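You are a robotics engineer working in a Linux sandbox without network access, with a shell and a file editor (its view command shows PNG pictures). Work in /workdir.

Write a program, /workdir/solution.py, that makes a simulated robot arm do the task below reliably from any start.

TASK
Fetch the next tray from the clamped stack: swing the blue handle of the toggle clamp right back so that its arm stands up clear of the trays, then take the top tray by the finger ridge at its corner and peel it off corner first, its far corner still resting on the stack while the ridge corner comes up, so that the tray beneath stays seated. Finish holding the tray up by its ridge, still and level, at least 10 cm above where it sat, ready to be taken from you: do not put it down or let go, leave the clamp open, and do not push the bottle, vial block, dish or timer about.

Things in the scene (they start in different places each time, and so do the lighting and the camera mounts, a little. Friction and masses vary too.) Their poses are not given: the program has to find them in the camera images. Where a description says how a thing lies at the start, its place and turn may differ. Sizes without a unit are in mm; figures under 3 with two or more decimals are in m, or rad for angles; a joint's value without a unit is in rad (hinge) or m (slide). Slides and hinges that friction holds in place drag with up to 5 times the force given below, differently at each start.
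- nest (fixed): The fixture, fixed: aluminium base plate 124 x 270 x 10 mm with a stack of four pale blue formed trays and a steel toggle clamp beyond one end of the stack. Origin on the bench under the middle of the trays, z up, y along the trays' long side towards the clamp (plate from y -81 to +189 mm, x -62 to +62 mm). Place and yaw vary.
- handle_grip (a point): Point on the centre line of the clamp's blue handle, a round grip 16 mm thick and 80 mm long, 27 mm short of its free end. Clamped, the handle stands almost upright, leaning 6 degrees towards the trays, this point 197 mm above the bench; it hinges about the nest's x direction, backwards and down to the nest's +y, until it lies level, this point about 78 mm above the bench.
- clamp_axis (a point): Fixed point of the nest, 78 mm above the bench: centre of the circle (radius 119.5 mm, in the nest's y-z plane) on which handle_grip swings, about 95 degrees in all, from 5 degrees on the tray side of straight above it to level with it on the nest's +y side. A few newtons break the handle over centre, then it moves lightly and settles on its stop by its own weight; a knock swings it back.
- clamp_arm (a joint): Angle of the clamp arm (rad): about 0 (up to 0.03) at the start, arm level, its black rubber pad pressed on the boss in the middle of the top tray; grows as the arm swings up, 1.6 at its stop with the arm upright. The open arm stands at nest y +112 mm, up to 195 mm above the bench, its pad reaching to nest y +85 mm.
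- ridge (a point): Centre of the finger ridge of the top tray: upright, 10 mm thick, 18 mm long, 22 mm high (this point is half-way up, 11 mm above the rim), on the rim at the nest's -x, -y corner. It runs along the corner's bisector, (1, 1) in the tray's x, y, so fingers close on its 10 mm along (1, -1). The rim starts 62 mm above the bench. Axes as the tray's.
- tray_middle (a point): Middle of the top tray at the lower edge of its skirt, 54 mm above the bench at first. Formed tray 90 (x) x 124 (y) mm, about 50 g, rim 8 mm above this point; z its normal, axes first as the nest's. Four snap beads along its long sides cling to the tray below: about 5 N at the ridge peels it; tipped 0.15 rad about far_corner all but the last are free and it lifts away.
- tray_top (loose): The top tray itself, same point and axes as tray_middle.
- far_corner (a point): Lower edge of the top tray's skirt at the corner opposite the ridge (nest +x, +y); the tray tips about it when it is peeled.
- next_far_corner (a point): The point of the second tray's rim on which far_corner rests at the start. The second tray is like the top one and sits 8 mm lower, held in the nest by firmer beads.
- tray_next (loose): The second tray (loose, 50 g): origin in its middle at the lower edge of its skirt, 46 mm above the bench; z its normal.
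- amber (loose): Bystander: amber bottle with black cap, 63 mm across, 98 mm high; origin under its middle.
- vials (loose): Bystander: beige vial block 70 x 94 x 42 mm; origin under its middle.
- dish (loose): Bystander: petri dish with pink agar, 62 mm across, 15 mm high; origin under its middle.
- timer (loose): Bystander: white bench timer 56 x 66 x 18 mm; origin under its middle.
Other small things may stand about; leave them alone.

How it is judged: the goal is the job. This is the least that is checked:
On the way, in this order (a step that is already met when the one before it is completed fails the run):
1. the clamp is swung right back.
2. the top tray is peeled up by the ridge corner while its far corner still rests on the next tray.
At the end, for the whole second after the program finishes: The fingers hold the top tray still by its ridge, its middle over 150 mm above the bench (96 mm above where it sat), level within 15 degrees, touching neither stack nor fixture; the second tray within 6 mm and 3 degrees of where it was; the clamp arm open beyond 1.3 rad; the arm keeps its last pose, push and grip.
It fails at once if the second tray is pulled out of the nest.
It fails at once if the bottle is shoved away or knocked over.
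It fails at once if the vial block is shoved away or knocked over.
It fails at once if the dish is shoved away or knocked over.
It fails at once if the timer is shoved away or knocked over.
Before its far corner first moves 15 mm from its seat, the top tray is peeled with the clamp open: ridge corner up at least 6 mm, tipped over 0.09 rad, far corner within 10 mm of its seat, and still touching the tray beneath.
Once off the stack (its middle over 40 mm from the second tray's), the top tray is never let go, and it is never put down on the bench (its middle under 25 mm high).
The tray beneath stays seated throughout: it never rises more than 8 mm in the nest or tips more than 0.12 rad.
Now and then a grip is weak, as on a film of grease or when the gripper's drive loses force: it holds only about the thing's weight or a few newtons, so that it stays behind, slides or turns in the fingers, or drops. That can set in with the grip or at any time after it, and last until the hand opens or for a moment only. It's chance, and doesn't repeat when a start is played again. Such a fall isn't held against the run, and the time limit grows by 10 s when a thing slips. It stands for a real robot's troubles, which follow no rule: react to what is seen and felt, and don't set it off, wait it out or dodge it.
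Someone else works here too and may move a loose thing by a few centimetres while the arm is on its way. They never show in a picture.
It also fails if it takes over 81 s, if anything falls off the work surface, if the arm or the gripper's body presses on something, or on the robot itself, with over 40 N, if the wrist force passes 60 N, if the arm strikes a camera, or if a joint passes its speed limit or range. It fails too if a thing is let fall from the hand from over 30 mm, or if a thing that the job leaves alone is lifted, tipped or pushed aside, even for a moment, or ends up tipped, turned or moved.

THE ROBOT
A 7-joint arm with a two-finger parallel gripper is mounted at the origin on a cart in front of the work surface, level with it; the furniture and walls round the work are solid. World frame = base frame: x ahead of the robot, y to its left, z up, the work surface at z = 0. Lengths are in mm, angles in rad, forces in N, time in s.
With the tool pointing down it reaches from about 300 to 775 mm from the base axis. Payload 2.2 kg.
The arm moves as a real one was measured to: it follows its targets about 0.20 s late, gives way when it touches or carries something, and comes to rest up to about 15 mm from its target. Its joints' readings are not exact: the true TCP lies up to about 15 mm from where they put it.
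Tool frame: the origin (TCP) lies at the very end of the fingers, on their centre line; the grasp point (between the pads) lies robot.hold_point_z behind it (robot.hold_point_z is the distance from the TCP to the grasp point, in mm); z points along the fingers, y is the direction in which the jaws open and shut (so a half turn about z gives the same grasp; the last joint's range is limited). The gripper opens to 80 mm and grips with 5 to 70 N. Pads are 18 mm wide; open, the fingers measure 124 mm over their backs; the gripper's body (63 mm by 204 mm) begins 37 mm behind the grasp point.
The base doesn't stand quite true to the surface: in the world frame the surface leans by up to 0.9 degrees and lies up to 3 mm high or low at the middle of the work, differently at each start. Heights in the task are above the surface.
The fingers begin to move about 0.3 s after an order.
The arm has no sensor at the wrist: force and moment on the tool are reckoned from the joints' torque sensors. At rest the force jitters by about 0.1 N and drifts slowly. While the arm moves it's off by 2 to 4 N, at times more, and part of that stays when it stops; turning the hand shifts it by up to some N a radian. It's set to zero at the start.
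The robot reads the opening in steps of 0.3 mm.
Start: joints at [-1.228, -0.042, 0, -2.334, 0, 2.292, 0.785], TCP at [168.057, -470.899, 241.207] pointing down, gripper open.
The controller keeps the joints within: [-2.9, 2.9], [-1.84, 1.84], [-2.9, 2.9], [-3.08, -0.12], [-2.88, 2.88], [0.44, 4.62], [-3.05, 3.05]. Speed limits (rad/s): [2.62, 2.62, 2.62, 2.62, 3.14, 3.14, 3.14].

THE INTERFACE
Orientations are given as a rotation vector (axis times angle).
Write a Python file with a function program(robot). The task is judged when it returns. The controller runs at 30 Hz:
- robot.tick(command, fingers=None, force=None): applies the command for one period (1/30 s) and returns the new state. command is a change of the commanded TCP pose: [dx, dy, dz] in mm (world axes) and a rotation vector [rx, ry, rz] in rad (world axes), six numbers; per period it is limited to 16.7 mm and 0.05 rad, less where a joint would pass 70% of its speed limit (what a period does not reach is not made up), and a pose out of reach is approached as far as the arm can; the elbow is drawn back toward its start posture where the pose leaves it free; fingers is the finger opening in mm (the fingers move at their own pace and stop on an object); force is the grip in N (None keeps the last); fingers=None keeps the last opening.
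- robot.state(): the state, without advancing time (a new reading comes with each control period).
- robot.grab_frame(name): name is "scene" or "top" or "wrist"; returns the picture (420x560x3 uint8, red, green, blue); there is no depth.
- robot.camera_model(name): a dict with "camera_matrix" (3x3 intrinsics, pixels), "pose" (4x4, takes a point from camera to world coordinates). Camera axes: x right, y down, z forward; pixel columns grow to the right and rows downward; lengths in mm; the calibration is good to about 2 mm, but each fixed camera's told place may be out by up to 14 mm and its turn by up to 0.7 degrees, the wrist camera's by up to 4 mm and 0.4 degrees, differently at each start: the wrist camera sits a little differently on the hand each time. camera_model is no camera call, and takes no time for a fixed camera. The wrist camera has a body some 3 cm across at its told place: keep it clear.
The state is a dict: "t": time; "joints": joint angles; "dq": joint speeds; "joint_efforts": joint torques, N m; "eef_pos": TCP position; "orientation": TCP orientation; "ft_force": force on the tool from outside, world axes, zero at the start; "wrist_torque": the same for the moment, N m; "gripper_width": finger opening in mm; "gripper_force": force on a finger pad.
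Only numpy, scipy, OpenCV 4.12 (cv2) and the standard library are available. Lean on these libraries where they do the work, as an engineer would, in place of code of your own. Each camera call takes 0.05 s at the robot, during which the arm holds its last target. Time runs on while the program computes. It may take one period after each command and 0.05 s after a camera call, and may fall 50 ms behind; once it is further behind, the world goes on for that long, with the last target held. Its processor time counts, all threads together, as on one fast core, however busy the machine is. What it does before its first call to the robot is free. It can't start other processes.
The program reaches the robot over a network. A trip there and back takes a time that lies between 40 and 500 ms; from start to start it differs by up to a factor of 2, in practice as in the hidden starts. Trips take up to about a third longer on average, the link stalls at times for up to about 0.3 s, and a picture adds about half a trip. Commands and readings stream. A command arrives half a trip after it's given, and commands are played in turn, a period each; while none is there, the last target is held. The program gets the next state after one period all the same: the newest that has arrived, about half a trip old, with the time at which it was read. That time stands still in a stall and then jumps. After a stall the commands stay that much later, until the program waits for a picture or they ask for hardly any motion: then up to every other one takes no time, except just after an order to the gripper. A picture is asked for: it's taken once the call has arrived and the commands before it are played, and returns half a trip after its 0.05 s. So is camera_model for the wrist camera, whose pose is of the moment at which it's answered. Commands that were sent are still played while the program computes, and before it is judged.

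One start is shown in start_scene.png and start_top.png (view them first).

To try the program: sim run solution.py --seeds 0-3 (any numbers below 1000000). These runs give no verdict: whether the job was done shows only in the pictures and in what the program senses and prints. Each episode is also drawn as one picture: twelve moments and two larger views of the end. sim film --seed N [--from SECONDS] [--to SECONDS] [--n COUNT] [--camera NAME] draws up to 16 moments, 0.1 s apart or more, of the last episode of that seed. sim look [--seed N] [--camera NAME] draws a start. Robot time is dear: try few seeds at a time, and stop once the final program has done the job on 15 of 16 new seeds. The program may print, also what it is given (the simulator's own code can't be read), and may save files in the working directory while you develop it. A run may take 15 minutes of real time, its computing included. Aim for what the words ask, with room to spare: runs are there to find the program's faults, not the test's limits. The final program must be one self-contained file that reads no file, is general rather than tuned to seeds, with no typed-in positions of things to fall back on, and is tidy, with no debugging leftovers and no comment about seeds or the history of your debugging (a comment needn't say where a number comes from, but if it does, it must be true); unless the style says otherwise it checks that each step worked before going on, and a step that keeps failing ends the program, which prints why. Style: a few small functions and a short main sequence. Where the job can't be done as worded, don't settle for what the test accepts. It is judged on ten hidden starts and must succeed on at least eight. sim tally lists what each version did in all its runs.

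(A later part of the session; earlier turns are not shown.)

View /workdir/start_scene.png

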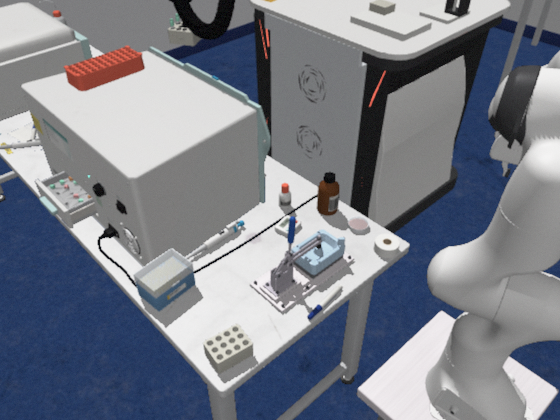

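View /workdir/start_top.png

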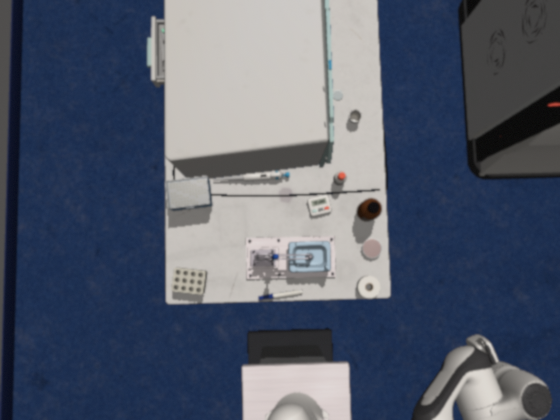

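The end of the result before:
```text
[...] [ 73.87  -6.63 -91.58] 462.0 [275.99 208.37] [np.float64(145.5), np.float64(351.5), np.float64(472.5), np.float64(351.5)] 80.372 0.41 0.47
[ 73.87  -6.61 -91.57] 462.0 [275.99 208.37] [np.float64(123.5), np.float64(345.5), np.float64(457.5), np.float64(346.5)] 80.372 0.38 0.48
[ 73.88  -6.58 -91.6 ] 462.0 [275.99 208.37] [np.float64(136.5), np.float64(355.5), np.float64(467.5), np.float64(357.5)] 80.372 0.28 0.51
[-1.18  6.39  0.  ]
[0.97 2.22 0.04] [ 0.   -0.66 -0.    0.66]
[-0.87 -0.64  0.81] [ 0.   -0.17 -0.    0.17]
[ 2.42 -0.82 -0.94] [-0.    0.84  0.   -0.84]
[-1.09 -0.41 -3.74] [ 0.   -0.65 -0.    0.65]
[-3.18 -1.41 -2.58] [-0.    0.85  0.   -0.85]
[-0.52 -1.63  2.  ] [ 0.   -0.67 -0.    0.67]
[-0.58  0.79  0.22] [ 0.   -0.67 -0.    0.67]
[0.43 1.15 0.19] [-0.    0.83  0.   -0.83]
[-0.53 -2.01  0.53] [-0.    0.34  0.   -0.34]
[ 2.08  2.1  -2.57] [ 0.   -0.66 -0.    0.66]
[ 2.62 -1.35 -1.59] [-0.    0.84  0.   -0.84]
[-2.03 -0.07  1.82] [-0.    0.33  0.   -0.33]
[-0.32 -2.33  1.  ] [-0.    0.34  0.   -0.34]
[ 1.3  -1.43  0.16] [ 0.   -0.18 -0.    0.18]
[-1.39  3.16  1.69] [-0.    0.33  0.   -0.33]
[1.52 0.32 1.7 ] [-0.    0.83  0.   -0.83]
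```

```bash
cd /workdir; cat > solution.py <<'E'
"""Open the toggle clamp, peel the top tray off the stack and hold it up by its ridge.

Poses are 4x4 matrices in mm, in the frame of the arm's own readings. The wrist camera
measures in that same frame, so the errors of the readings cancel close to the work.
"""
import cv2
import numpy as np
from scipy.ndimage import maximum_filter1d
from scipy.spatial.transform import Rotation

inv, norm = np.linalg.inv, np.linalg.norm

# Nest frame
SEAT = np.array([0, 0, 54.0])            # top tray's middle while it is on the stack
CLAMP_AXIS = np.array([0, 114.5, 78.0])
HANDLE_SHUT, HANDLE_OPEN = np.radians([-5, 90])
# Tray frame
RIDGE = np.array([-34.0, -51.2, 19.0])
FAR_CORNER = np.array([42.0, 59.0, 0.0])

GRIP_N, APPROACH_OPENING = 45, 36
PEEL_ANGLE, PEEL_LEAD = 0.2, 0.04        # the hand turns a little more, to keep the far corner down
LIFT = 120
HAND_LEAN = 0.44                         # keeps the wide hand away from what stands behind the nest


class Failure(Exception):
    """A step that keeps failing; ends the program."""


# ---------------------------------------------------------------- geometry

def pose(position=(0, 0, 0), turn=(0, 0, 0)):
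    """Pose (or stack of poses) from position and rotation vector."""
    matrix = Rotation.from_rotvec(turn).as_matrix()
    T = np.zeros(matrix.shape[:-2] + (4, 4))
    T[..., :3, :3], T[..., :3, 3], T[..., 3, 3] = matrix, position, 1
    return T


def apply(T, points):
    return np.asarray(points) @ T[:3, :3].T + T[:3, 3]


def difference(A, B):
    """Shift and rotation vector, in world axes, that take pose B to pose A."""
    return np.r_[A[:3, 3] - B[:3, 3], Rotation.from_matrix(A[:3, :3] @ B[:3, :3].T).as_rotvec()]


def displaced(T, change):
    return pose(T[:3, 3] + change[:3], change[3:]) @ pose(-T[:3, 3]) @ T


def turned_about(point, turn):
    return pose(point, turn) @ pose(-np.asarray(point))


def tool_down(position, yaw):
    return pose(position, (0, 0, yaw)) @ pose(turn=(np.pi, 0, 0))


def tilt(T):
    return np.arccos(np.clip(T[2, 2], -1, 1))


GRASP = tool_down(RIDGE + (0, 0, -6), np.pi / 4)   # TCP in the tray frame, tips clear of the beads


# ---------------------------------------------------------------- edge models
# A model has a row for each edge point: position, tangent (the inside lies to its left) and
# whether brightness and blueness rise (+1) or fall (-1) towards the inside.

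def outline(half_x, half_y, radius, z, cue, counts, place=np.eye(4)):
    """Rounded rectangle; counts are the points on an x side, a y side and a corner."""
    rows = []
    for k, signs in enumerate([(1, 1), (-1, 1), (-1, -1), (1, -1)]):
        core = np.array([half_x, half_y]) - radius
        arc = [((k + (i + 0.5) / counts[2]) * np.pi / 2, 0) for i in range(counts[2])]
        side = [((k + 1) * np.pi / 2, 2 * core[k % 2] * (i + 0.5) / counts[k % 2])
                for i in range(counts[k % 2])]
        for angle, along in arc + side:
            c, s = np.cos(angle), np.sin(angle)
            xy = core * signs + (radius * c - along * s, radius * s + along * c)
            rows.append([*apply(place, [*xy, z]), *place[:3, :3] @ (-s, c, 0), *cue])
    return np.array(rows)


def tray_model(place=np.eye(4)):
    ridge = place @ pose(RIDGE, (0, 0, np.pi / 4))
    return np.vstack([outline(44.4, 61.6, 10, 6.3, (0, 1), (10, 14, 3), place),     # outer edge
                      outline(33.9, 51.1, 19, 8, (-1, 0), (6, 12, 4), place),       # pocket's lip
                      outline(23.4, 40.7, 11.7, -10, (1, 0), (4, 10, 3), place),    # pocket's floor
                      outline(8.4, 4.5, 4, 11, (1, 1), (4, 0, 2), ridge)])          # ridge's top


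TRAY = tray_model()
SCREWS = np.vstack([outline(3, 3, 3, 16, (-1, 0), (0, 0, 2), pose((x, y, 0)))
                    for x in (-52.5, 52.5) for y in (-71, 91.5, 179)])
NEST = np.vstack([SCREWS, tray_model(pose(SEAT))])


# ---------------------------------------------------------------- vision

def blueness(image):
    red, blue = image[..., 0].astype(np.float32), image[..., 2].astype(np.float32)
    return (blue - red) / (blue + red + 15)


class View:
    """A picture with its camera pose, and edge measures that shadows change little."""
    FAINT = np.float32([0.012, 0.008])    # gradients of brightness and blueness that count half

    def __init__(self, image, matrix, camera):
        self.matrix, self.camera = matrix, camera
        smooth = cv2.GaussianBlur(image.astype(np.float32), (0, 0), 0.9)
        self.blue = blueness(smooth)
        channels = np.log(cv2.cvtColor(smooth, cv2.COLOR_RGB2GRAY) + 15), self.blue
        self.gradient = cv2.merge([cv2.Sobel(c, -1, *d, scale=1 / 8)
                                   for c in channels for d in ((1, 0), (0, 1))])

    def project(self, T, points):
        """Pixels of points given in the frame T (or in each of a stack of frames)."""
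        P = (self.matrix @ (inv(self.camera) @ T)[..., :3, :]).astype(np.float32)
        q = P[..., :3] @ np.float32(points).T + P[..., 3:]
        return np.swapaxes(q[..., :2, :] / np.maximum(q[..., 2:, :], 1), -1, -2)

    def contains(self, pixels):
        height, width = self.blue.shape
        u, v = pixels[..., 0], pixels[..., 1]
        return (u > 1) & (v > 1) & (u < width - 2) & (v < height - 2)

    def edges(self, T, model):
        """Pixels of the model's edge points and their outward normals in the picture."""
        pixels = self.project(T, model[:, :3])
        along = self.project(T, model[:, :3] + model[:, 3:6]) - pixels
        normal = along[..., ::-1] * np.float32([-1, 1])
        return pixels, normal / (np.hypot(normal[..., :1], normal[..., 1:]) + 1e-9)

    def edge_offsets(self, T, model, reach):
        """For each model point: pixel, normal, distance to the matching edge, and confidence."""
        pixels, normal = self.edges(T, model)
        steps = np.arange(-2 * reach - 2, 2 * reach + 2.1, 0.5, dtype=np.float32)
        probes = pixels[:, None] + steps[:, None] * normal[:, None]
        g = cv2.remap(self.gradient, probes, None, cv2.INTER_LINEAR).reshape(len(model), -1, 2, 2)
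        rise = np.maximum(-np.einsum("pscd,pd,pc->psc", g, normal, model[:, 6:]), 0)
        sharp = rise ** 2 / (np.hypot(g[..., 0], g[..., 1]) * maximum_filter1d(rise, 7, 1) + 1e-9)
        weight = (rise / (rise + self.FAINT) * sharp ** 4).max(2) * np.exp(-(steps / reach) ** 2 / 2)
        return pixels, normal, weight @ steps / (weight.sum(1) + 1e-9), weight.max(1)

    def match(self, T, model):
        """How well the picture bears out the model at pose T, from 0 to 1."""
        pixels, _, _, confidence = self.edge_offsets(T, model, 1.5)
        seen = self.contains(pixels)
        return confidence[seen].sum() / (seen.sum() + 10)

    def refine(self, guess, model, spread, reaches=(6, 5, 4, 3, 2, 2, 1.5, 1.5)):
        """Pose near guess that fits the edges; spread is the guess's (mm, rad) uncertainty."""
        x, scale = np.zeros(6), np.repeat(spread, 3)
        for reach in reaches:
            T = guess @ pose(*np.split(x * scale, 2))
            pixels, normal, offset, confidence = self.edge_offsets(T, model, reach)
            nudged = guess @ pose(*np.hsplit((x + 0.05 * np.eye(6)) * scale, 2))
            J = ((self.project(nudged, model[:, :3]) - pixels) * normal).sum(2).T / 0.05
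            weighted = J.T * confidence / reach
            x += np.linalg.solve(weighted @ J + np.eye(6), weighted @ offset - x)
        return guess @ pose(*np.split(x * scale, 2))

    def edge_maps(self, slack):
        """Half-size maps [cue, direction] of edges that lie within slack pixels."""
        g = cv2.resize(self.gradient, None, fx=0.5, fy=0.5, interpolation=cv2.INTER_AREA)
        disc = cv2.getStructuringElement(cv2.MORPH_ELLIPSE, (slack | 1, slack | 1))
        maps = []
        for cue, faint in enumerate(self.FAINT):
            size, angle = cv2.cartToPolar(g[..., 2 * cue], g[..., 2 * cue + 1])
            for direction in np.arange(16, dtype=np.float32) * np.pi / 8:
                hit = size / (size + faint) * np.maximum(np.cos(angle - direction), 0) ** 12
                maps.append(cv2.GaussianBlur(cv2.dilate(hit, disc), (0, 0), slack / 4))
        return np.array(maps)

    def search(self, candidates, model, spread, slack=3, tries=6):
        """Refine the most promising of a stack of poses; returns (match, pose), best first."""
        maps, sparse, scores = self.edge_maps(slack), model[::2], []
        cue = (sparse[:, 6] == 0).astype(int)
        flip = 8 * (sparse[np.arange(len(sparse)), 6 + cue] > 0)
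        for batch in np.array_split(candidates, len(candidates) // 500 + 1):
            pixels, normal = self.edges(batch, sparse)
            seen = self.contains(pixels)
            u, v = np.moveaxis((pixels * seen[..., None] / 2).astype(int), -1, 0)
            direction = np.rint(np.arctan2(normal[..., 1], normal[..., 0]) * 8 / np.pi).astype(int)
            hits = maps[16 * cue + (direction + flip) % 16, v, u]
            scores.append((hits * seen).sum(1) / (seen.sum(1) + 10))
        scores, found = np.concatenate(scores), []
        for _ in range(tries):
            best = candidates[scores.argmax()]
            T = self.refine(best, model, spread)
            found.append((self.match(T, model), T))
            scores[np.abs((candidates - best)[:, :3] * (60, 60, 60, 1)).max((1, 2)) < 4] = 0
        return sorted(found, key=lambda item: -item[0])


def grid(*axes):
    """Stack of poses for all combinations of x, y, z and the rotation vector's parts."""
    values = np.stack(np.meshgrid(*axes), -1).reshape(-1, 6)
    return pose(values[:, :3], values[:, 3:])


def rough_nest_pose(robot):
    """From the top camera: a pale blue tray with the deep blue handle beyond one end."""
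    blue, camera = blueness(robot.grab_frame("top")), robot.camera_model("top")
    cell, corner, size = 4.0, np.array([250, -450]), (140, 225)     # the arm's reach ahead

    def plan(z):
        to_world = [[cell, 0, corner[0]], [0, cell, corner[1]], [0, 0, z], [0, 0, 1]]
        H = camera["camera_matrix"] @ inv(camera["pose"])[:3] @ to_world
        return cv2.warpPerspective(blue, H, size, flags=cv2.INTER_LINEAR | cv2.WARP_INVERSE_MAP)

    trays = plan(58)
    spots = cv2.dilate(cv2.morphologyEx(plan(195), cv2.MORPH_TOPHAT, np.ones((9, 9))), None)
    y, x = cell * np.mgrid[-22:23, -22:23]
    found = []
    for yaw in np.radians(np.arange(-180, 180, 4)):
        c, s = np.cos(yaw), np.sin(yaw)
        outside = np.maximum(abs(c * x + s * y) - 45, abs(c * y - s * x) - 62)
        template = np.float32(outside < 0) + np.float32(abs(outside + 16) < 6)
        tray = cv2.matchTemplate(trays, cv2.GaussianBlur(template, (0, 0), 1), cv2.TM_CCOEFF_NORMED)
        handle = cv2.warpAffine(spots, np.array([[1, 0, 105 * s / cell], [0, 1, -105 * c / cell]]), size)
        _, score, _, at = cv2.minMaxLoc(np.pad(tray, 22) * np.sqrt(np.minimum(handle / 0.35, 1)))
        found.append((score, pose((*corner + cell * np.array(at), 0), (0, 0, yaw))))
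    score, nest = max(found, key=lambda item: item[0])
    if score < 0.35:
        raise Failure("the top camera does not show the nest")
    return nest


def mount_error(view):
    """Shift of the wrist camera from its told place, from the open fingertips against the floor.

    The view's camera pose is in the tool frame."""
    solid = np.uint8(view.blue < 0.25)
    labels, rows, sights = cv2.connectedComponents(solid)[1], [], []
    to_pixels = view.matrix @ inv(view.camera)[:3]
    for side in (-1, 1):
        u, v = view.project(np.eye(4), [(0, 46 * side, -6)])[0].astype(int)
        finger = (labels == labels[v, u])[v - 80:]
        inner = np.flatnonzero(finger.any(0))[-1 if side < 0 else 0]
        tip = v - 80 + finger[:, np.clip(inner + 22 * side, 0, finger.shape[1] - 1)].argmax()
        for axis, pixel, point in ((0, inner - side / 2, (-7, 40 * side, -1.2, 1)),
                                   (1, tip - 0.5, (6.4, 45 * side, -1, 1))):
            plane = to_pixels[axis] - pixel * to_pixels[2]
            rows.append(plane[:3])
            sights.append(plane @ point)
    shift = np.linalg.lstsq(rows, sights, rcond=None)[0]
    return shift if norm(shift) < 6 else np.zeros(3)


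def handle_angle(view, nest):
    """Angle at which the blue grip is seen, or None."""
    angles = np.radians(np.arange(-8, 100))
    frames = nest @ pose(CLAMP_AXIS, np.outer(angles, (-1, 0, 0)))
    pixels = view.project(frames, [(0, 0, r) for r in range(60, 170, 2)])
    blue = cv2.remap(cv2.dilate(np.float32(view.blue > 0.42), None, iterations=4),
                     np.ascontiguousarray(pixels), None, cv2.INTER_NEAREST)
    on_grip = np.abs(np.arange(60, 170, 2) - 110) < 42
    score = blue[:, on_grip].mean(1) - 0.5 * blue[:, ~on_grip].mean(1)
    print("handle", np.round(score[::4], 2))
    return angles[score > score.max() - 0.02].mean() if score.max() > 0.5 else None


# ---------------------------------------------------------------- the arm

class Arm:
    """Smooth moves to a goal pose, with a trim that takes out the arm's resting error."""

    def __init__(self, robot):
        self.robot, self.state = robot, robot.state()
        self.goal = self.sent = self.tcp
        self.trim = np.zeros(6)
        camera = robot.camera_model("wrist")
        self.matrix, self.mount = camera["camera_matrix"], inv(self.tcp) @ camera["pose"]
        shift = mount_error(View(robot.grab_frame("wrist"), self.matrix, self.mount))
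        print("mount", shift)
        self.mount = pose(shift) @ self.mount

    @property
    def tcp(self):
        return pose(self.state["eef_pos"], self.state["orientation"])

    def send(self, goal, **grip):
        target = displaced(goal, self.trim)
        self.state = self.robot.tick(difference(target, self.sent), **grip)
        self.goal, self.sent = goal, target

    def follow(self, path, seconds, stop=lambda: False, **grip):
        """Play path(0..1), easing in and out; False if stop() cut it short."""
        for u in np.linspace(0, 1, int(30 * seconds) + 1)[1:]:
            self.send(path(u * u * (3 - 2 * u)), **grip)
            if stop():
                return False
        return True

    def move(self, goal, speed=250, turn_speed=0.8, **options):
        start, change = self.goal, difference(goal, self.goal)
        seconds = max(0.4, norm(change[:3]) / speed, norm(change[3:]) / turn_speed)
        return self.follow(lambda u: displaced(start, u * change), seconds, **options)

    def settle(self, least=0.5, **grip):
        """Hold the goal until the hand and the fingers are at rest."""
        history = []
        for count in range(75):
            self.send(self.goal, **grip)
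            now = self.state["t"]
            history.append((now, self.tcp, self.state["gripper_width"]))
            earlier = [entry for entry in history if entry[0] < now - 0.12]
            if count > 30 * least and earlier and now - history[0][0] > least:
                moved = difference(self.tcp, earlier[-1][1])
                if (norm(moved[:3]) < 0.25 and norm(moved[3:]) < 0.002
                        and abs(self.state["gripper_width"] - earlier[-1][2]) < 0.5):
                    return

    def correct(self, goal):
        """Take the hand, now at rest near goal, closer to it."""
        change = difference(goal, self.tcp)
        self.trim = np.clip(difference(displaced(self.sent, change), goal),
                            -np.repeat([20, 0.06], 3), np.repeat([20, 0.06], 3))
        self.goal = displaced(goal, -change)
        self.move(goal, speed=40, turn_speed=0.3)

    def pressed(self, limit):
        """A test for follow(): has the force on the tool changed by more than limit?"""
        rest = np.array(self.state["ft_force"])
        return lambda: norm(self.state["ft_force"] - rest) > limit

    def look(self):
        self.settle()
        image = self.robot.grab_frame("wrist")
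        self.state = self.robot.state()
        return View(image, self.matrix, self.tcp @ self.mount)

    def looking_down(self, frame, position, yaw):
        """TCP pose that puts the camera at a position in frame, looking straight down."""
        return frame @ tool_down(position, yaw - np.pi / 2) @ inv(self.mount)

    def holds_ridge(self):
        return 7.5 < self.state["gripper_width"] < 13.5


# ---------------------------------------------------------------- the job

def find_nest(arm):
    rough = rough_nest_pose(arm.robot)
    survey = arm.looking_down(rough, (0, 45, 400), 0)
    start, change = arm.goal, difference(survey, arm.goal)
    arm.follow(lambda u: displaced(start, u * change + 4 * u * (1 - u) * np.array([0, -40, 70, 0, 0, 0])),
               3.2, fingers=0, force=20)
    shifts = np.arange(-33, 34, 3)
    candidates = rough @ grid(shifts, shifts, [-6, 6], 0, 0, np.arange(-0.15, 0.16, 0.025))
    for offset in (0, -25, -50):
        if offset:
            arm.move(rough @ pose((offset, 0, 0)) @ inv(rough) @ survey)
        match, nest = arm.look().search(candidates, NEST, (8, 0.02))[0]
        print("nest", match, difference(nest, rough), nest[:3, 3])
        if match > 0.3:
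            return nest
    raise Failure("the wrist camera does not show the nest clearly")


def pushing(nest, angle):
    """Hand pose with the side of the shut fingertips against the handle at this angle."""
    touch = apply(pose(CLAMP_AXIS, (-angle, 0, 0)), (0, -8, 118))
    return nest @ pose(touch - (0, 8, 0), (0, -HAND_LEAN, 0)) @ tool_down((0, 0, 0), np.pi / 2)


def open_clamp(arm, nest):
    first, last = HANDLE_SHUT - 0.2, HANDLE_OPEN - 0.1
    ready = pushing(nest, first)
    for _ in range(3):
        arm.move(pose((0, 0, 65)) @ ready, turn_speed=1.0, fingers=0)
        arm.move(ready, speed=90)
        arm.settle()
        arm.correct(ready)
        arm.follow(lambda u: pushing(nest, first + u * (last - first)), 4.5, stop=arm.pressed(25))
        arm.settle()
        arm.move(pose((0, 0, 260 - arm.goal[2, 3])) @ arm.goal, speed=160)
        angle = handle_angle(arm.look(), nest)
        print("angle", angle, arm.state["t"])
        if angle is not None and angle > HANDLE_OPEN - 0.2:
            return
    raise Failure("the clamp does not stay open")


def find_tray(arm, nest):
    arm.move(arm.looking_down(nest, (0, 0, 350), np.pi / 4), fingers=APPROACH_OPENING)
    view = arm.look()
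    shifts = np.arange(-9, 10, 3)
    match, tray = view.search(nest @ pose(SEAT) @ grid(shifts, shifts, 0, 0, 0, [-0.04, 0, 0.04]), TRAY, (4, 0.015))[0]
    print("tray", match, difference(tray, nest @ pose(SEAT)))
    return tray


def grip_ridge(arm, tray):
    """Close the fingers on the ridge; returns the tray's pose, or None if that failed."""
    for height, tolerance in ((32, (4, 3, 4)), (0, (1.5, 0.8, 1.5))):
        back = pose((0, 0, -height))
        arm.move(tray @ GRASP @ back, speed=130 if height else 40)
        for _ in range(5):
            view = arm.look()
            tray = view.refine(tray, TRAY, (2.5, 0.01), (10, 8, 6, 4, 3, 2, 2, 1.5))
            goal = tray @ GRASP @ back
            error = difference(inv(goal) @ arm.tcp, np.eye(4))
            print("approach", height, round(view.match(tray, TRAY), 2), tray[:3, 3], error, arm.state["ft_force"], arm.state["t"])
            if (abs(error[:3]) < tolerance).all() and norm(error[3:]) < 0.03:
                break
            arm.correct(goal)
    arm.settle(0.9, fingers=0, force=GRIP_N)
    print("grip", arm.state["gripper_width"], arm.state["gripper_force"], arm.state["ft_force"])
    return tray if arm.holds_ridge() else None


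def tray_in_hand(arm):
    """The tray's pose, allowing for its having turned or slid between the pads."""
    view = arm.look()
    slips = grid(np.arange(-8, 9, 2), 0, np.arange(-4, 13, 2), 0, np.arange(-0.4, 1.5, 0.04), 0)
    pads = pose((0, 0, -arm.robot.hold_point_z))
    match, tray = view.search(arm.tcp @ pads @ slips @ inv(GRASP @ pads), TRAY, (2, 0.03), slack=5)[0]
    print("inhand", round(match, 2), difference(inv(GRASP @ pads) , inv(arm.tcp @ pads) @ tray)[3:], apply(inv(arm.tcp @ pads) @ tray, RIDGE), "tilt", tilt(tray), "mid", tray[:3, 3], "far", apply(tray, FAR_CORNER), arm.state["gripper_width"], arm.state["gripper_force"], arm.state["ft_force"], arm.state["t"])
    return tray


def peel(arm, tray):
    start, pivot = arm.goal, apply(tray, FAR_CORNER)
    axis = np.cross(apply(tray, RIDGE) - pivot, tray[:3, 2])
    axis /= norm(axis)

    def path(u):
        hand = turned_about(pivot, axis * PEEL_ANGLE * u) @ start
        return displaced(hand, np.r_[0, 0, 0, axis * PEEL_LEAD * min(1, 3 * u)])

    return arm.follow(path, 2.5, stop=lambda: not arm.holds_ridge())


def program(robot):
    np.set_printoptions(precision=3, suppress=True, linewidth=200)
    try:
        arm = Arm(robot)
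        nest = find_nest(arm)
        open_clamp(arm, nest)
        seat = grip_ridge(arm, find_tray(arm, nest))
        tray_in_hand(arm)
        peel(arm, seat)
        tray = tray_in_hand(arm)
        arm.move(pose((0, 0, 25)) @ arm.goal, speed=30)
        tray = tray_in_hand(arm)
        arm.move(pose((0, 0, LIFT)) @ seat @ inv(tray) @ arm.tcp, speed=70)
        tray = tray_in_hand(arm)
    except Failure as failure:
        print("Stopped:", failure)
E
cat > rec.py <<'E'

# ---- development recorder
import pickle as _pk, time as _tm
_prog=program
class _Rec:
    def __init__(s,r): s.r=r;s.hold_point_z=r.hold_point_z;s.log=[];s.shots=[];s.models={}
    def state(s): return s.r.state()
    def tick(s,c,**k):
        st=s.r.tick(c,**k);s.log.append((st,np.array(c),k));return st
    def grab_frame(s,n):
        im=s.r.grab_frame(n);s.shots.append((n,im,s.r.state()));return im
    def camera_model(s,n):
        s.models[n]=s.r.camera_model(n);return s.models[n]
_fits=[]
_m=View.match
def _match(self,T,model):
    v=_m(self,T,model);_fits.append((len(_R.shots)-1,self.camera,T,len(model),v));return v
View.match=_match
def program(robot):
    global _R
    _R=_Rec(robot);_fits.clear()
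    try:_prog(_R)
    finally:
        f='d/r_%d.pkl'%(_tm.time_ns()//10**8%10**7);_pk.dump((_R.shots,_R.log,_R.models,_fits),open(f,'wb'));print(f)
E
cat > show.py <<'E'
import sys,pickle
from solution import *
shots,log,models,fits=pickle.load(open(sys.argv[1],'rb'));ims=[]
sel=[int(a) for a in sys.argv[2:]]
for i,(n,im,st) in enumerate(shots):
    if n!='wrist' or i==0 or (sel and i not in sel):continue
    o=im[...,::-1].copy();F=[f for f in fits if f[0]==i]
    if F:
        _,cam,T,k,v=max(F,key=lambda f:f[4]);M={len(TRAY):TRAY,len(NEST):NEST,len(SCREWS):SCREWS}[k];V=View(im,models['wrist']['camera_matrix'],cam)
        px,_,_,c=V.edge_offsets(T,M,1.5)
        for p,w in zip(px,c):cv2.circle(o,tuple(p.clip(-9,2000).round().astype(int)),1,(0,170,0) if w>.25 else (0,0,255),-1)
    cv2.putText(o,'%d t=%.1f'%(i,st['t']),(5,20),0,.6,(0,255,255),2);ims.append(o)
while len(ims)%3:ims.append(ims[0]*0)
cv2.imwrite('m.png',np.vstack([np.hstack(ims[i:i+3]) for i in range(0,len(ims),3)]))
E
cat solution.py rec.py > dev.py; sim run dev.py --seeds 0
```

```text
seed 0: ran (32.2 s, 0.19 s of it while the program computed)
  peaks (forces smoothed over 0.04 s; joint_speed as a share of its limit): {'wrist_N': 43.98, 'joint_speed': 0.44}
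  printed:
    mount [ 1.536 -1.802  0.58 ]
    nest 0.7492602076740091 [ 0.294  1.01   6.631  0.012 -0.015  0.006] [566.294  63.01    6.631]
    handle [0.   0.   0.   0.   0.   0.   0.   0.   0.   0.   0.   0.   0.   0.   0.   0.   0.   0.2  0.54 0.83 0.86 0.86 0.8  0.75 0.72 0.7  0.7 ]
    angle 1.213003830136059 16.55
    handle [0.   0.   0.   0.   0.   0.   0.   0.   0.   0.   0.   0.   0.   0.   0.   0.   0.   0.07 0.32 0.54 0.74 0.86 0.82 0.78 0.75 0.75 0.75]
    angle 1.3177235852557188 23.4417
    handle [0.   0.   0.   0.07 0.   0.   0.   0.   0.   0.   0.   0.   0.   0.   0.   0.   0.   0.   0.   0.   0.   0.   0.   0.   0.   0.   0.  ]
    angle None 30.825
    Stopped: the clamp does not stay open
    d/r_2188798.pkl
seed 0 drawn, picture: /workdir/pics/film_19_0.png
1 run
```

```bash
cd /workdir; python3 show.py d/r_2188798.pkl; sim film --seed 0 --from 8 --to 16 --n 16
```

View /workdir/m.png

View /workdir/pics/film_19_0.png

```text
picture: /workdir/pics/part_0_0.png
```

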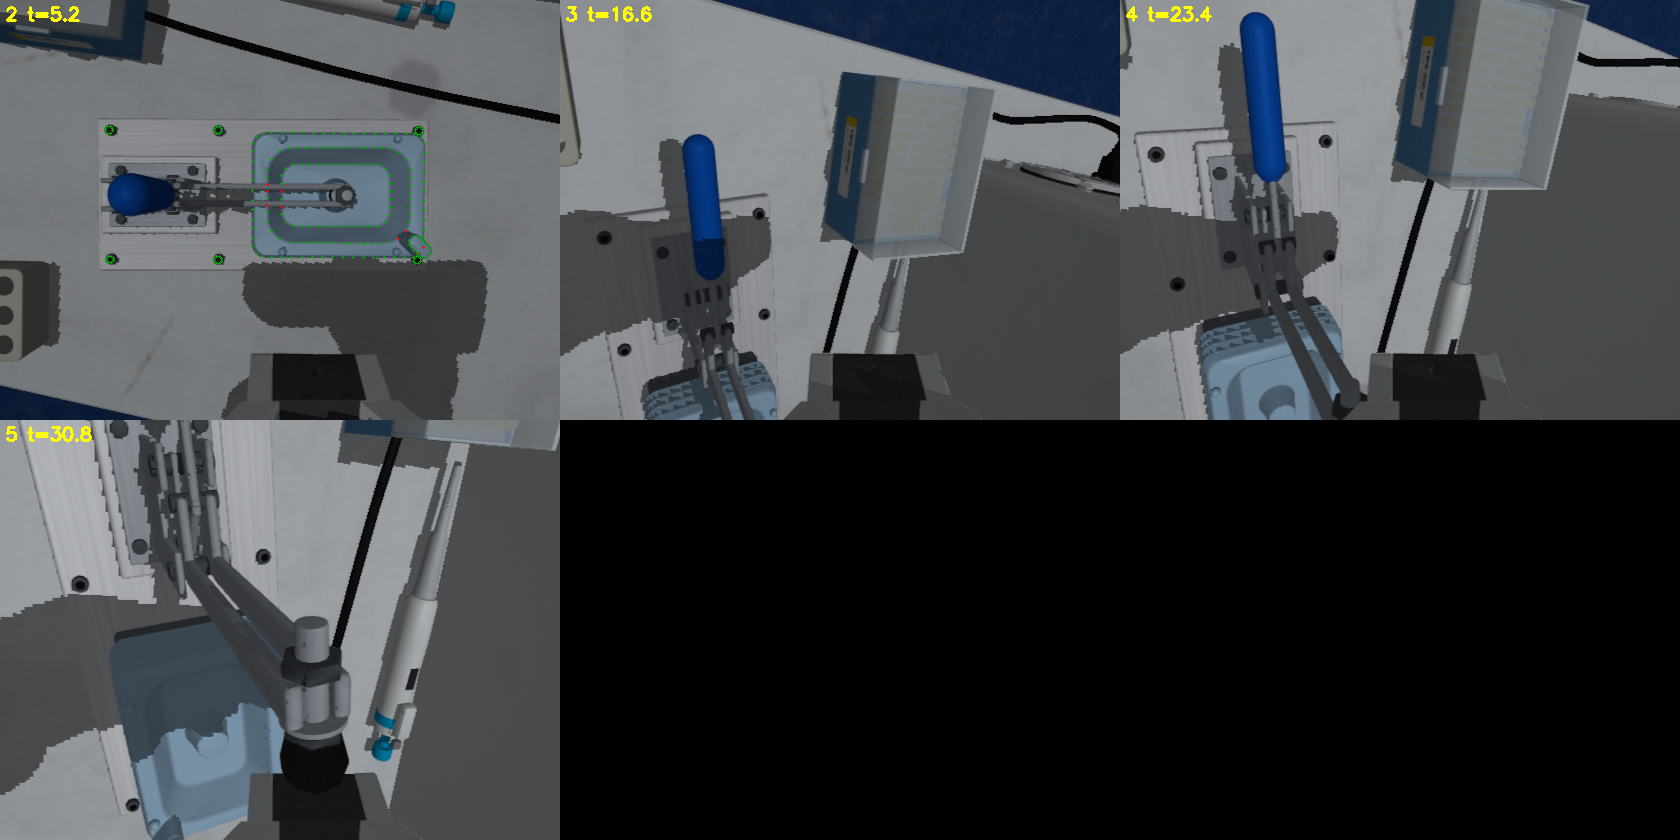

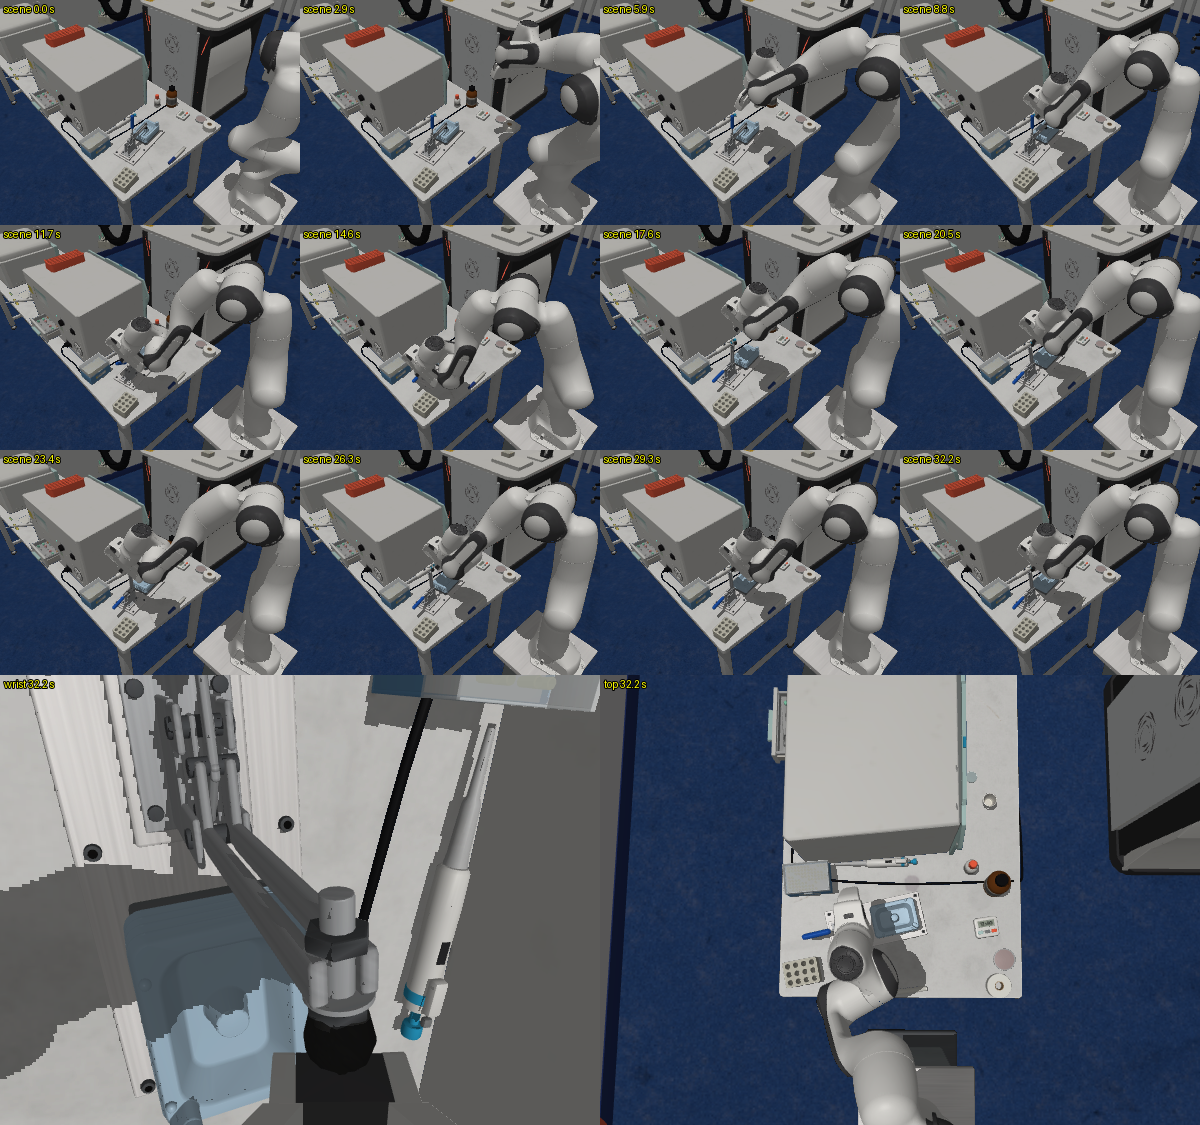

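```bash
cd /workdir; cat > lg.py <<'E'
import sys,pickle
from solution import *
np.set_printoptions(precision=1,suppress=True,linewidth=200)
shots,log,models,fits=pickle.load(open(sys.argv[1],'rb'))
nest=max([f for f in fits if f[3]==len(NEST)],key=lambda f:f[4])[2]
t0,t1,k=map(float,sys.argv[2:5]);F0=None
for st,c,kw in log[::int(k)]:
    if t0<st['t']<t1:
        if F0 is None:F0=st['ft_force']
        T=inv(nest)@pose(st['eef_pos'],st['orientation'])
        print('%.2f'%st['t'],T[:3,3],1000*difference(T,GRASP)[3:],'F',nest[:3,:3].T@(st['ft_force']-F0),'w %.1f f %.1f'%(st['gripper_width'],st['gripper_force']),100*st['wrist_torque'])
E
python3 lg.py d/r_2188798.pkl 9 16 3; python3 lg.py d/r_2188798.pkl 19 23 3
```

View /workdir/pics/part_0_0.png

```text
9.10 [ -0.6  65.8 189.1] [-170.3 -417.5  769.3] F [0. 0. 0.] w 0.6 f 0.0 [-237.5  127.5  -23.9]
9.20 [ -0.6  66.2 189.1] [-171.2 -417.4  772.1] F [ 0.1 -0.2  0.3] w 0.6 f 0.0 [-238.6  125.8  -26. ]
9.28 [ -0.6  67.  189.1] [-172.1 -417.1  775.9] F [ 0.1 -0.2  0.7] w 0.6 f 0.0 [-238.9  123.   -27.2]
9.40 [ -0.6  68.5 189.1] [-173.8 -416.7  783.4] F [ 0.4 -0.3  0.3] w 0.6 f 0.0 [-238.5  119.3  -26.3]
9.45 [ -0.7  69.4 189. ] [-174.6 -416.4  787.5] F [ 0.2 -0.4  0.3] w 0.6 f 0.0 [-243.1  124.5  -28.3]
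9.60 [ -0.7  72.8 189.1] [-176.3 -416.1  794.5] F [ 0.2 -1.   0.2] w 0.6 f 0.0 [-251.9  122.1  -29.1]
9.70 [ -0.4  76.  189.3] [-176.9 -416.7  796.2] F [ 0.  -1.5  0.1] w 0.6 f 0.0 [-262.8  122.6  -30.4]
9.80 [ -0.1  79.4 189.7] [-177.3 -417.7  797.1] F [ 0.1 -1.6  0.3] w 0.6 f 0.0 [-263.6  118.3  -30. ]
9.90 [  0.3  83.4 190.2] [-177.9 -419.   797.6] F [-0.1 -2.3  0.9] w 0.6 f 0.6 [-277.5  120.1  -38.7]
10.00 [  0.4  87.  190.7] [-178.9 -420.1  797.2] F [-0.4 -2.2  0.8] w 0.6 f 0.0 [-273.8  127.8  -31.8]
10.10 [  0.7  92.  191.4] [-179.3 -422.   797.7] F [ 0.2 -0.8  1.3] w 0.6 f 0.0 [-247.3  120.7  -30.3]
10.18 [  0.8  96.3 191.9] [-179.4 -423.6  798.1] F [ 0.7 -1.   0.7] w 0.6 f 0.0 [-248.1  111.9  -31.8]
10.30 [  0.9 103.6 192.5] [-179.4 -426.   798.5] F [ 0.7 -1.3  0.6] w 0.6 f 0.0 [-255.9  112.   -31.9]
10.38 [  0.7 108.5 192.7] [-179.4 -427.4  798.7] F [ 0.2 -1.   0.6] w 0.6 f 0.0 [-250.1  119.4  -31.7]
10.50 [  0.4 114.5 192.9] [-180.  -428.9  797.9] F [ 0.4 -0.6  0.4] w 0.6 f 0.0 [-242.4  121.2  -32.7]
10.59 [  0.  119.6 193.1] [-180.4 -430.3  797.9] F [ 0.8 -1.2  0.3] w 0.6 f 0.5 [-258.8  111.7  -41.4]
10.69 [ -0.6 125.4 193.1] [-180.5 -431.8  797.6] F [ 1.  -1.   0.4] w 0.6 f 0.2 [-250.6  108.3  -36.6]
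10.78 [ -1.4 131.2 193.1] [-180.3 -433.2  797.5] F [ 0.5 -0.8  0.9] w 0.6 f 0.2 [-248.4  117.2  -36.6]
10.89 [ -2.3 138.2 192.8] [-179.8 -434.8  797.4] F [ 0.5 -0.9  1.1] w 0.6 f 0.4 [-251.4  116.7  -38. ]
11.00 [ -3.  145.1 191.5] [-179.2 -435.1  797.3] F [ 0.9 -0.9 -0.2] w 0.6 f 0.4 [-251.9  113.   -37.9]
11.09 [ -3.5 150.8 189.6] [-178.8 -434.2  797.1] F [ 0.2 -0.9 -0. ] w 0.6 f 0.2 [-253.7  124.4  -35.4]
11.20 [ -3.8 157.3 186.7] [-178.5 -432.2  796.7] F [-0.2 -0.9 -0.4] w 0.6 f 0.2 [-255.7  128.6  -33.9]
11.28 [ -4.  162.2 184.1] [-178.4 -430.3  796.5] F [-0.6 -1.1 -0.4] w 0.6 f 0.3 [-259.9  134.   -36.3]
11.38 [ -4.1 167.5 181. ] [-178.5 -427.8  796.2] F [-0.7 -0.8  0. ] w 0.6 f 0.2 [-252.1  136.3  -32.5]
11.50 [ -4.5 174.4 176.3] [-178.9 -423.5  795.7] F [-0.3 -0.5 -0.2] w 0.6 f 0.2 [-247.4  130.4  -30.7]
11.59 [ -4.7 179.1 172.6] [-179.6 -420.   795.1] F [ 0.4 -0.   0.6] w 0.6 f 0.2 [-235.3  118.1  -30.2]
11.69 [ -4.8 184.  168.4] [-180.5 -416.8  794.6] F [ 0.3 -0.5  1. ] w 0.6 f 0.2 [-240.9  116.9  -30.8]
11.80 [ -4.9 189.  163.5] [-180.8 -415.2  794. ] F [ 1.  -0.4  0.7] w 0.6 f 0.2 [-238.4  106.6  -30.3]
11.90 [ -5.  193.3 158.7] [-180.6 -414.7  793.7] F [ 1.3 -0.7  0.5] w 0.6 f 0.2 [-240.2   98.9  -31.5]
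11.99 [ -5.  197.  154.2] [-180.3 -414.3  793.5] F [ 1.1 -0.6  0.3] w 0.6 f 0.2 [-240.8  105.2  -29.7]
12.10 [ -5.1 201.  148.7] [-179.9 -413.9  793.2] F [ 0.6 -0.5  0.6] w 0.6 f 0.2 [-242.   114.1  -28.7]
12.19 [ -5.2 204.1 144.1] [-179.5 -413.6  793. ] F [ 0.6 -0.3  0.1] w 0.6 f 0.2 [-237.   115.9  -28.9]
12.29 [ -5.3 207.  139. ] [-179.3 -413.1  792.9] F [-0.2  0.6  0.7] w 0.6 f 0.2 [-225.9  130.4  -25. ]
12.39 [ -5.4 209.6 134.1] [-179.5 -412.8  793.7] F [-0.8  0.6  1.3] w 0.6 f 0.2 [-226.   138.1  -24.5]
12.49 [ -5.4 211.8 129.5] [-180.  -412.7  795.2] F [0.4 0.5 1.1] w 0.6 f 0.2 [-223.6  120.3  -24.7]
12.59 [ -5.5 213.7 124.9] [-180.9 -412.6  797.3] F [0.5 0.8 1. ] w 0.6 f 0.2 [-217.1  119.   -24.1]
12.68 [ -5.5 215.1 121.1] [-181.8 -412.6  799.8] F [0.2 0.5 0.8] w 0.6 f 0.2 [-225.6  125.1  -25. ]
12.78 [ -5.5 216.4 117.2] [-183.1 -412.6  802.8] F [0.9 1.  1. ] w 0.6 f 0.2 [-212.8  112.4  -25.6]
12.90 [ -5.3 217.3 113.1] [-183.9 -412.7  804.2] F [0.6 0.4 1.1] w 0.6 f 0.2 [-224.3  117.   -24.5]
13.00 [ -5.2 218.2 109.9] [-183.4 -412.6  801.9] F [ 0.7 -0.1  1.3] w 0.6 f 0.2 [-230.7  113.   -28.1]
13.08 [ -5.2 218.7 107.5] [-182.7 -412.4  798.5] F [ 1.  -0.1  1.5] w 0.6 f 0.2 [-230.3  107.8  -29.3]
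13.18 [ -5.1 219.3 104.9] [-181.7 -412.2  793.6] F [ 0.6 -0.1  1.4] w 0.6 f 0.1 [-232.4  114.4  -29.4]
13.30 [ -4.8 220.  102.7] [-180.4 -412.6  787.1] F [ 0.2 -0.8  0.8] w 0.6 f 0.1 [-245.8  121.9  -31.4]
13.40 [ -4.6 220.4 101.4] [-179.5 -412.9  782.7] F [-0.5 -0.3  1.1] w 0.6 f 0.0 [-240.6  134.5  -28.1]
13.47 [ -4.4 220.6 100.8] [-179.2 -413.2  781.2] F [-0.7 -0.   1. ] w 0.6 f 0.0 [-237.   138.   -27.5]
13.59 [ -4.  220.8 100.4] [-179.  -413.4  780. ] F [-0.8 -0.   1.1] w 0.6 f 0.1 [-236.4  138.8  -27.8]
13.69 [ -3.7 220.9 100.5] [-179.1 -413.5  779.7] F [-1.  -0.2  1.2] w 0.6 f 0.2 [-240.7  142.4  -27.9]
13.79 [ -3.4 220.9 100.6] [-179.2 -413.7  779.6] F [-0.8 -0.2  0.9] w 0.6 f 0.1 [-237.7  138.5  -29.4]
13.90 [ -3.1 221.  100.7] [-179.3 -413.8  779.6] F [-1.1 -0.   1.2] w 0.6 f 0.2 [-238.2  145.6  -27.2]
14.00 [ -2.9 221.1 100.8] [-179.3 -413.7  779.7] F [-1.2  0.   1.2] w 0.6 f 0.2 [-237.3  148.1  -27.8]
14.10 [ -2.7 221.2 100.7] [-179.4 -413.6  779.7] F [-1.4  0.1  1.1] w 0.6 f 0.2 [-237.3  150.1  -27.5]
14.20 [ -2.5 221.3 100.7] [-179.4 -413.5  779.7] F [-1.2  0.1  1. ] w 0.6 f 0.2 [-238.5  147.8  -27.2]
14.30 [ -2.3 221.3 100.7] [-179.4 -413.6  779.8] F [-1.4  0.1  1.1] w 0.6 f 0.2 [-238.   152.   -26.6]
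14.38 [ -2.1 221.3 100.7] [-179.5 -413.5  779.9] F [-1.5 -0.   1.1] w 0.6 f 0.3 [-238.9  151.7  -26.6]
14.50 [ -1.9 221.5 100.7] [-179.5 -413.5  780. ] F [-1.3 -0.   1.1] w 0.6 f 0.2 [-238.9  148.2  -28.1]
14.60 [ -1.7 221.5 100.7] [-179.5 -413.6  780. ] F [-1.5 -0.1  1.1] w 0.6 f 0.2 [-242.4  151.2  -27.2]
14.68 [ -1.6 221.6 100.7] [-179.5 -413.6  780.1] F [-1.5 -0.1  0.6] w 0.6 f 0.2 [-239.8  152.8  -28.8]
14.80 [ -1.  221.5 101.5] [-180.5 -414.7  780.9] F [-0.9 -0.1 -0. ] w 0.6 f 0.0 [-237.9  145.1  -27.5]
14.89 [  0.9 221.8 105.5] [-181.9 -421.8  782.5] F [-0.3 -0.4 -0.9] w 0.6 f 0.0 [-241.6  137.7  -30.3]
14.99 [  4.1 222.4 116.7] [-184.6 -431.2  784.1] F [-0.5  0.3 -1.2] w 0.6 f 0.0 [-231.4  147.   -29.7]
15.08 [  7.3 223.1 133.5] [-187.9 -435.5  783. ] F [-0.4 -0.1 -0.8] w 0.6 f 0.0 [-238.7  142.6  -30.8]
15.20 [ 10.6 224.6 161.8] [-188.8 -438.8  778.7] F [ 0.2 -0.5  0.4] w 0.6 f 0.0 [-241.4  128.3  -35.2]
15.30 [ 11.9 226.2 188.2] [-185.5 -440.5  774.4] F [ 0.6 -0.6 -0.1] w 0.6 f 0.0 [-245.9  123.8  -33.6]
15.40 [ 11.9 226.3 212.9] [-182.6 -441.6  771.7] F [-0.2  0.1 -0.4] w 0.6 f 0.0 [-237.3  138.6  -29.2]
15.50 [ 10.8 225.3 233.1] [-180.1 -442.5  769.8] F [-0.6 -0.1  0.7] w 0.6 f 0.0 [-238.1  140.3  -31. ]
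15.60 [  8.8 225.4 246.4] [-176.6 -443.1  769.6] F [ 0.3 -0.7  0.3] w 0.6 f 0.0 [-245.3  122.1  -33.8]
15.68 [  7.7 225.8 251.7] [-174.8 -443.2  769.9] F [ 1.5 -0.  -0.1] w 0.6 f 0.0 [-230.9  105.4  -32.3]
15.79 [  7.  226.2 252.8] [-174.4 -441.7  771.2] F [ 1.8  0.2 -1.2] w 0.6 f 0.0 [-228.5  107.   -31.8]
15.90 [  6.6 226.2 252.3] [-174.7 -439.5  772.5] F [ 1.4  0.3 -0.6] w 0.6 f 0.0 [-226.6  110.1  -31.4]
19.08 [  0.4  62.9 197.3] [-176.9 -426.   778.3] F [0. 0. 0.] w 0.6 f 4.0 [-281.   127.9  -46. ]
19.18 [  0.5  62.9 197.1] [-176.6 -426.8  777.9] F [-0.8 -0.1  1.1] w 0.6 f 4.6 [-282.   131.5  -45.6]
19.27 [  0.5  62.9 197.1] [-176.3 -427.3  777.5] F [-0.6 -0.   1. ] w 0.6 f 4.5 [-281.5  130.9  -47.1]
19.38 [  0.5  62.9 197. ] [-175.9 -427.6  777.3] F [-1.  -0.3  1. ] w 0.6 f 4.7 [-287.4  134.9  -50.1]
19.49 [  0.5  62.9 197. ] [-175.6 -427.8  777.2] F [-1.  -0.9  1.2] w 0.6 f 4.9 [-298.1  134.6  -53.2]
19.56 [  0.6  63.  197. ] [-176.  -427.7  778.3] F [-0.9 -1.1  1.4] w 0.6 f 5.0 [-302.1  129.5  -57.9]
19.67 [  0.6  63.3 197.1] [-177.6 -427.3  780.9] F [-2.  -1.6  2.8] w 0.6 f 5.7 [-312.1  136.5  -61.7]
19.77 [  0.8  64.3 197.4] [-179.4 -427.1  781.6] F [-4.  -2.3  4.4] w 0.6 f 6.7 [-330.5  160.2  -65.1]
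19.87 [  0.9  65.4 197.8] [-181.  -426.9  781.6] F [-4.7 -2.3  4.1] w 0.6 f 6.6 [-333.   173.3  -64.9]
19.97 [  0.9  67.  198.3] [-182.8 -427.   781.3] F [-4.8 -2.4  4.4] w 0.6 f 6.7 [-335.5  176.   -67.2]
20.08 [  0.9  70.4 199.4] [-184.  -428.3  781.1] F [-5.2 -1.8  4.9] w 0.6 f 7.1 [-322.4  178.7  -64.2]
20.19 [  0.9  75.8 201. ] [-183.9 -431.2  781.8] F [-5.5 -1.7  5.6] w 0.6 f 7.2 [-320.7  180.8  -60.7]
20.28 [  0.8  81.8 202.5] [-183.  -434.4  783. ] F [-6.2 -1.7  5.2] w 0.6 f 7.2 [-321.4  192.2  -54.4]
20.39 [  0.7  89.7 203.6] [-181.4 -437.5  784.6] F [-3.3 -5.7  3.7] w 0.6 f 7.8 [-407.6  128.6 -102.1]
20.47 [  0.6  90.  203.7] [-183.7 -436.8  781.5] F [-4.  -6.9  4.4] w 0.6 f 8.1 [-416.6  139.  -108. ]
20.59 [  0.5  90.5 203.6] [-188.2 -435.3  777.6] F [-3.1 -7.8  4.2] w 0.6 f 8.3 [-433.   119.1 -121.1]
20.69 [  0.4  91.6 203.6] [-191.1 -434.5  774.1] F [ -2.5 -10.5   4.1] w 0.6 f 8.8 [-481.2   97.7 -146.6]
20.76 [  0.3  92.1 203.6] [-193.3 -434.   771.7] F [ -1.9 -11.5   4.6] w 0.6 f 9.0 [-497.    79.3 -160.7]
20.88 [  0.1  93.5 203.6] [-197.  -433.4  767.1] F [ -1.5 -14.4   4.3] w 0.6 f 9.5 [-552.2   60.6 -188.2]
20.98 [  0.   93.8 203.6] [-200.3 -432.9  763. ] F [ -1.5 -16.8   4.3] w 0.6 f 10.0 [-598.2   50.3 -213.6]
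21.07 [ -0.   94.1 203.6] [-203.5 -432.5  759.1] F [ -1.7 -19.2   4.8] w 0.6 f 10.7 [-644.6   37.9 -236.3]
21.18 [  0.   94.4 203.6] [-207.6 -432.   753.8] F [ -3.5 -22.1   7. ] w 0.6 f 12.5 [-705.8   40.2 -267.2]
21.27 [  0.   94.6 203.5] [-210.5 -431.7  750.4] F [ -4.6 -24.3   8.8] w 0.6 f 13.7 [-748.3   40.5 -290.1]
21.38 [  0.1  94.8 203.4] [-214.3 -431.4  745.3] F [ -6.7 -27.   11.5] w 0.6 f 15.6 [-805.2   43.6 -320.7]
21.49 [  0.1  95.1 203.3] [-217.7 -431.2  740.6] F [ -8.6 -29.3  13.7] w 0.6 f 17.4 [-852.4   46.9 -347.5]
21.59 [  0.1  95.1 203.2] [-219.9 -431.1  737.2] F [ -8.6 -29.5  13.6] w 0.6 f 17.5 [-858.4   47.4 -351. ]
21.69 [  0.1  95.1 203.2] [-220.7 -431.1  735.8] F [ -8.8 -29.4  13.6] w 0.6 f 17.5 [-857.1   51.5 -349.9]
21.79 [  0.1  95.1 203.2] [-220.9 -431.1  735.3] F [ -8.7 -29.2  13.6] w 0.6 f 17.5 [-854.4   49.2 -350.5]
21.89 [  0.1  95.1 203.2] [-221.  -431.1  735.1] F [ -8.8 -29.3  13.6] w 0.6 f 17.5 [-855.5   49.2 -350.8]
21.98 [  0.1  95.1 203.2] [-221.1 -431.1  735.1] F [ -8.7 -29.3  13.7] w 0.6 f 17.5 [-855.7   50.6 -351.6]
22.08 [  0.2  95.1 203.3] [-221.3 -429.7  735. ] F [-10.  -28.6  13.2] w 0.6 f 17.3 [-846.1   78.9 -342.4]
22.15 [  0.2  95.1 203.7] [-221.6 -423.7  735.3] F [ -6.5 -27.3   5.9] w 0.6 f 14.1 [-818.4   83.3 -323.2]
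22.15 [  0.2  95.1 203.7] [-221.6 -423.7  735.3] F [ -6.5 -27.3   5.9] w 0.6 f 14.1 [-818.4   83.3 -323.2]
22.38 [  4.  150.1 219.5] [-196.  -428.7  785. ] F [ 4.4  5.9 -7. ] w 0.6 f 0.0 [-193.5  132.4  -14.4]
22.48 [  3.6 173.7 227.7] [-183.4 -432.1  801.3] F [ 4.  5. -7.] w 0.6 f 0.0 [-211.2  129.7  -15.8]
22.59 [  3.6 176.8 232.3] [-182.  -431.1  801.9] F [ 4.1  2.8 -8.1] w 0.6 f 0.0 [-236.7  126.7  -27.1]
22.68 [  4.1 174.4 236.3] [-183.4 -430.5  796.2] F [ 4.1  2.5 -8.3] w 0.6 f 0.0 [-236.7  125.7  -28.9]
22.79 [  4.4 171.6 239.5] [-184.6 -431.1  790.7] F [ 4.8  2.8 -8.2] w 0.6 f 0.0 [-226.4  115.6  -30.8]
22.88 [  4.5 170.7 240.5] [-184.8 -431.2  788.8] F [ 4.6  3.4 -8. ] w 0.6 f 0.0 [-217.   118.2  -29.1]
22.99 [  4.4 170.7 240.5] [-184.6 -430.7  788.7] F [ 4.6  3.2 -8. ] w 0.6 f 0.0 [-222.9  119.6  -28.2]
```

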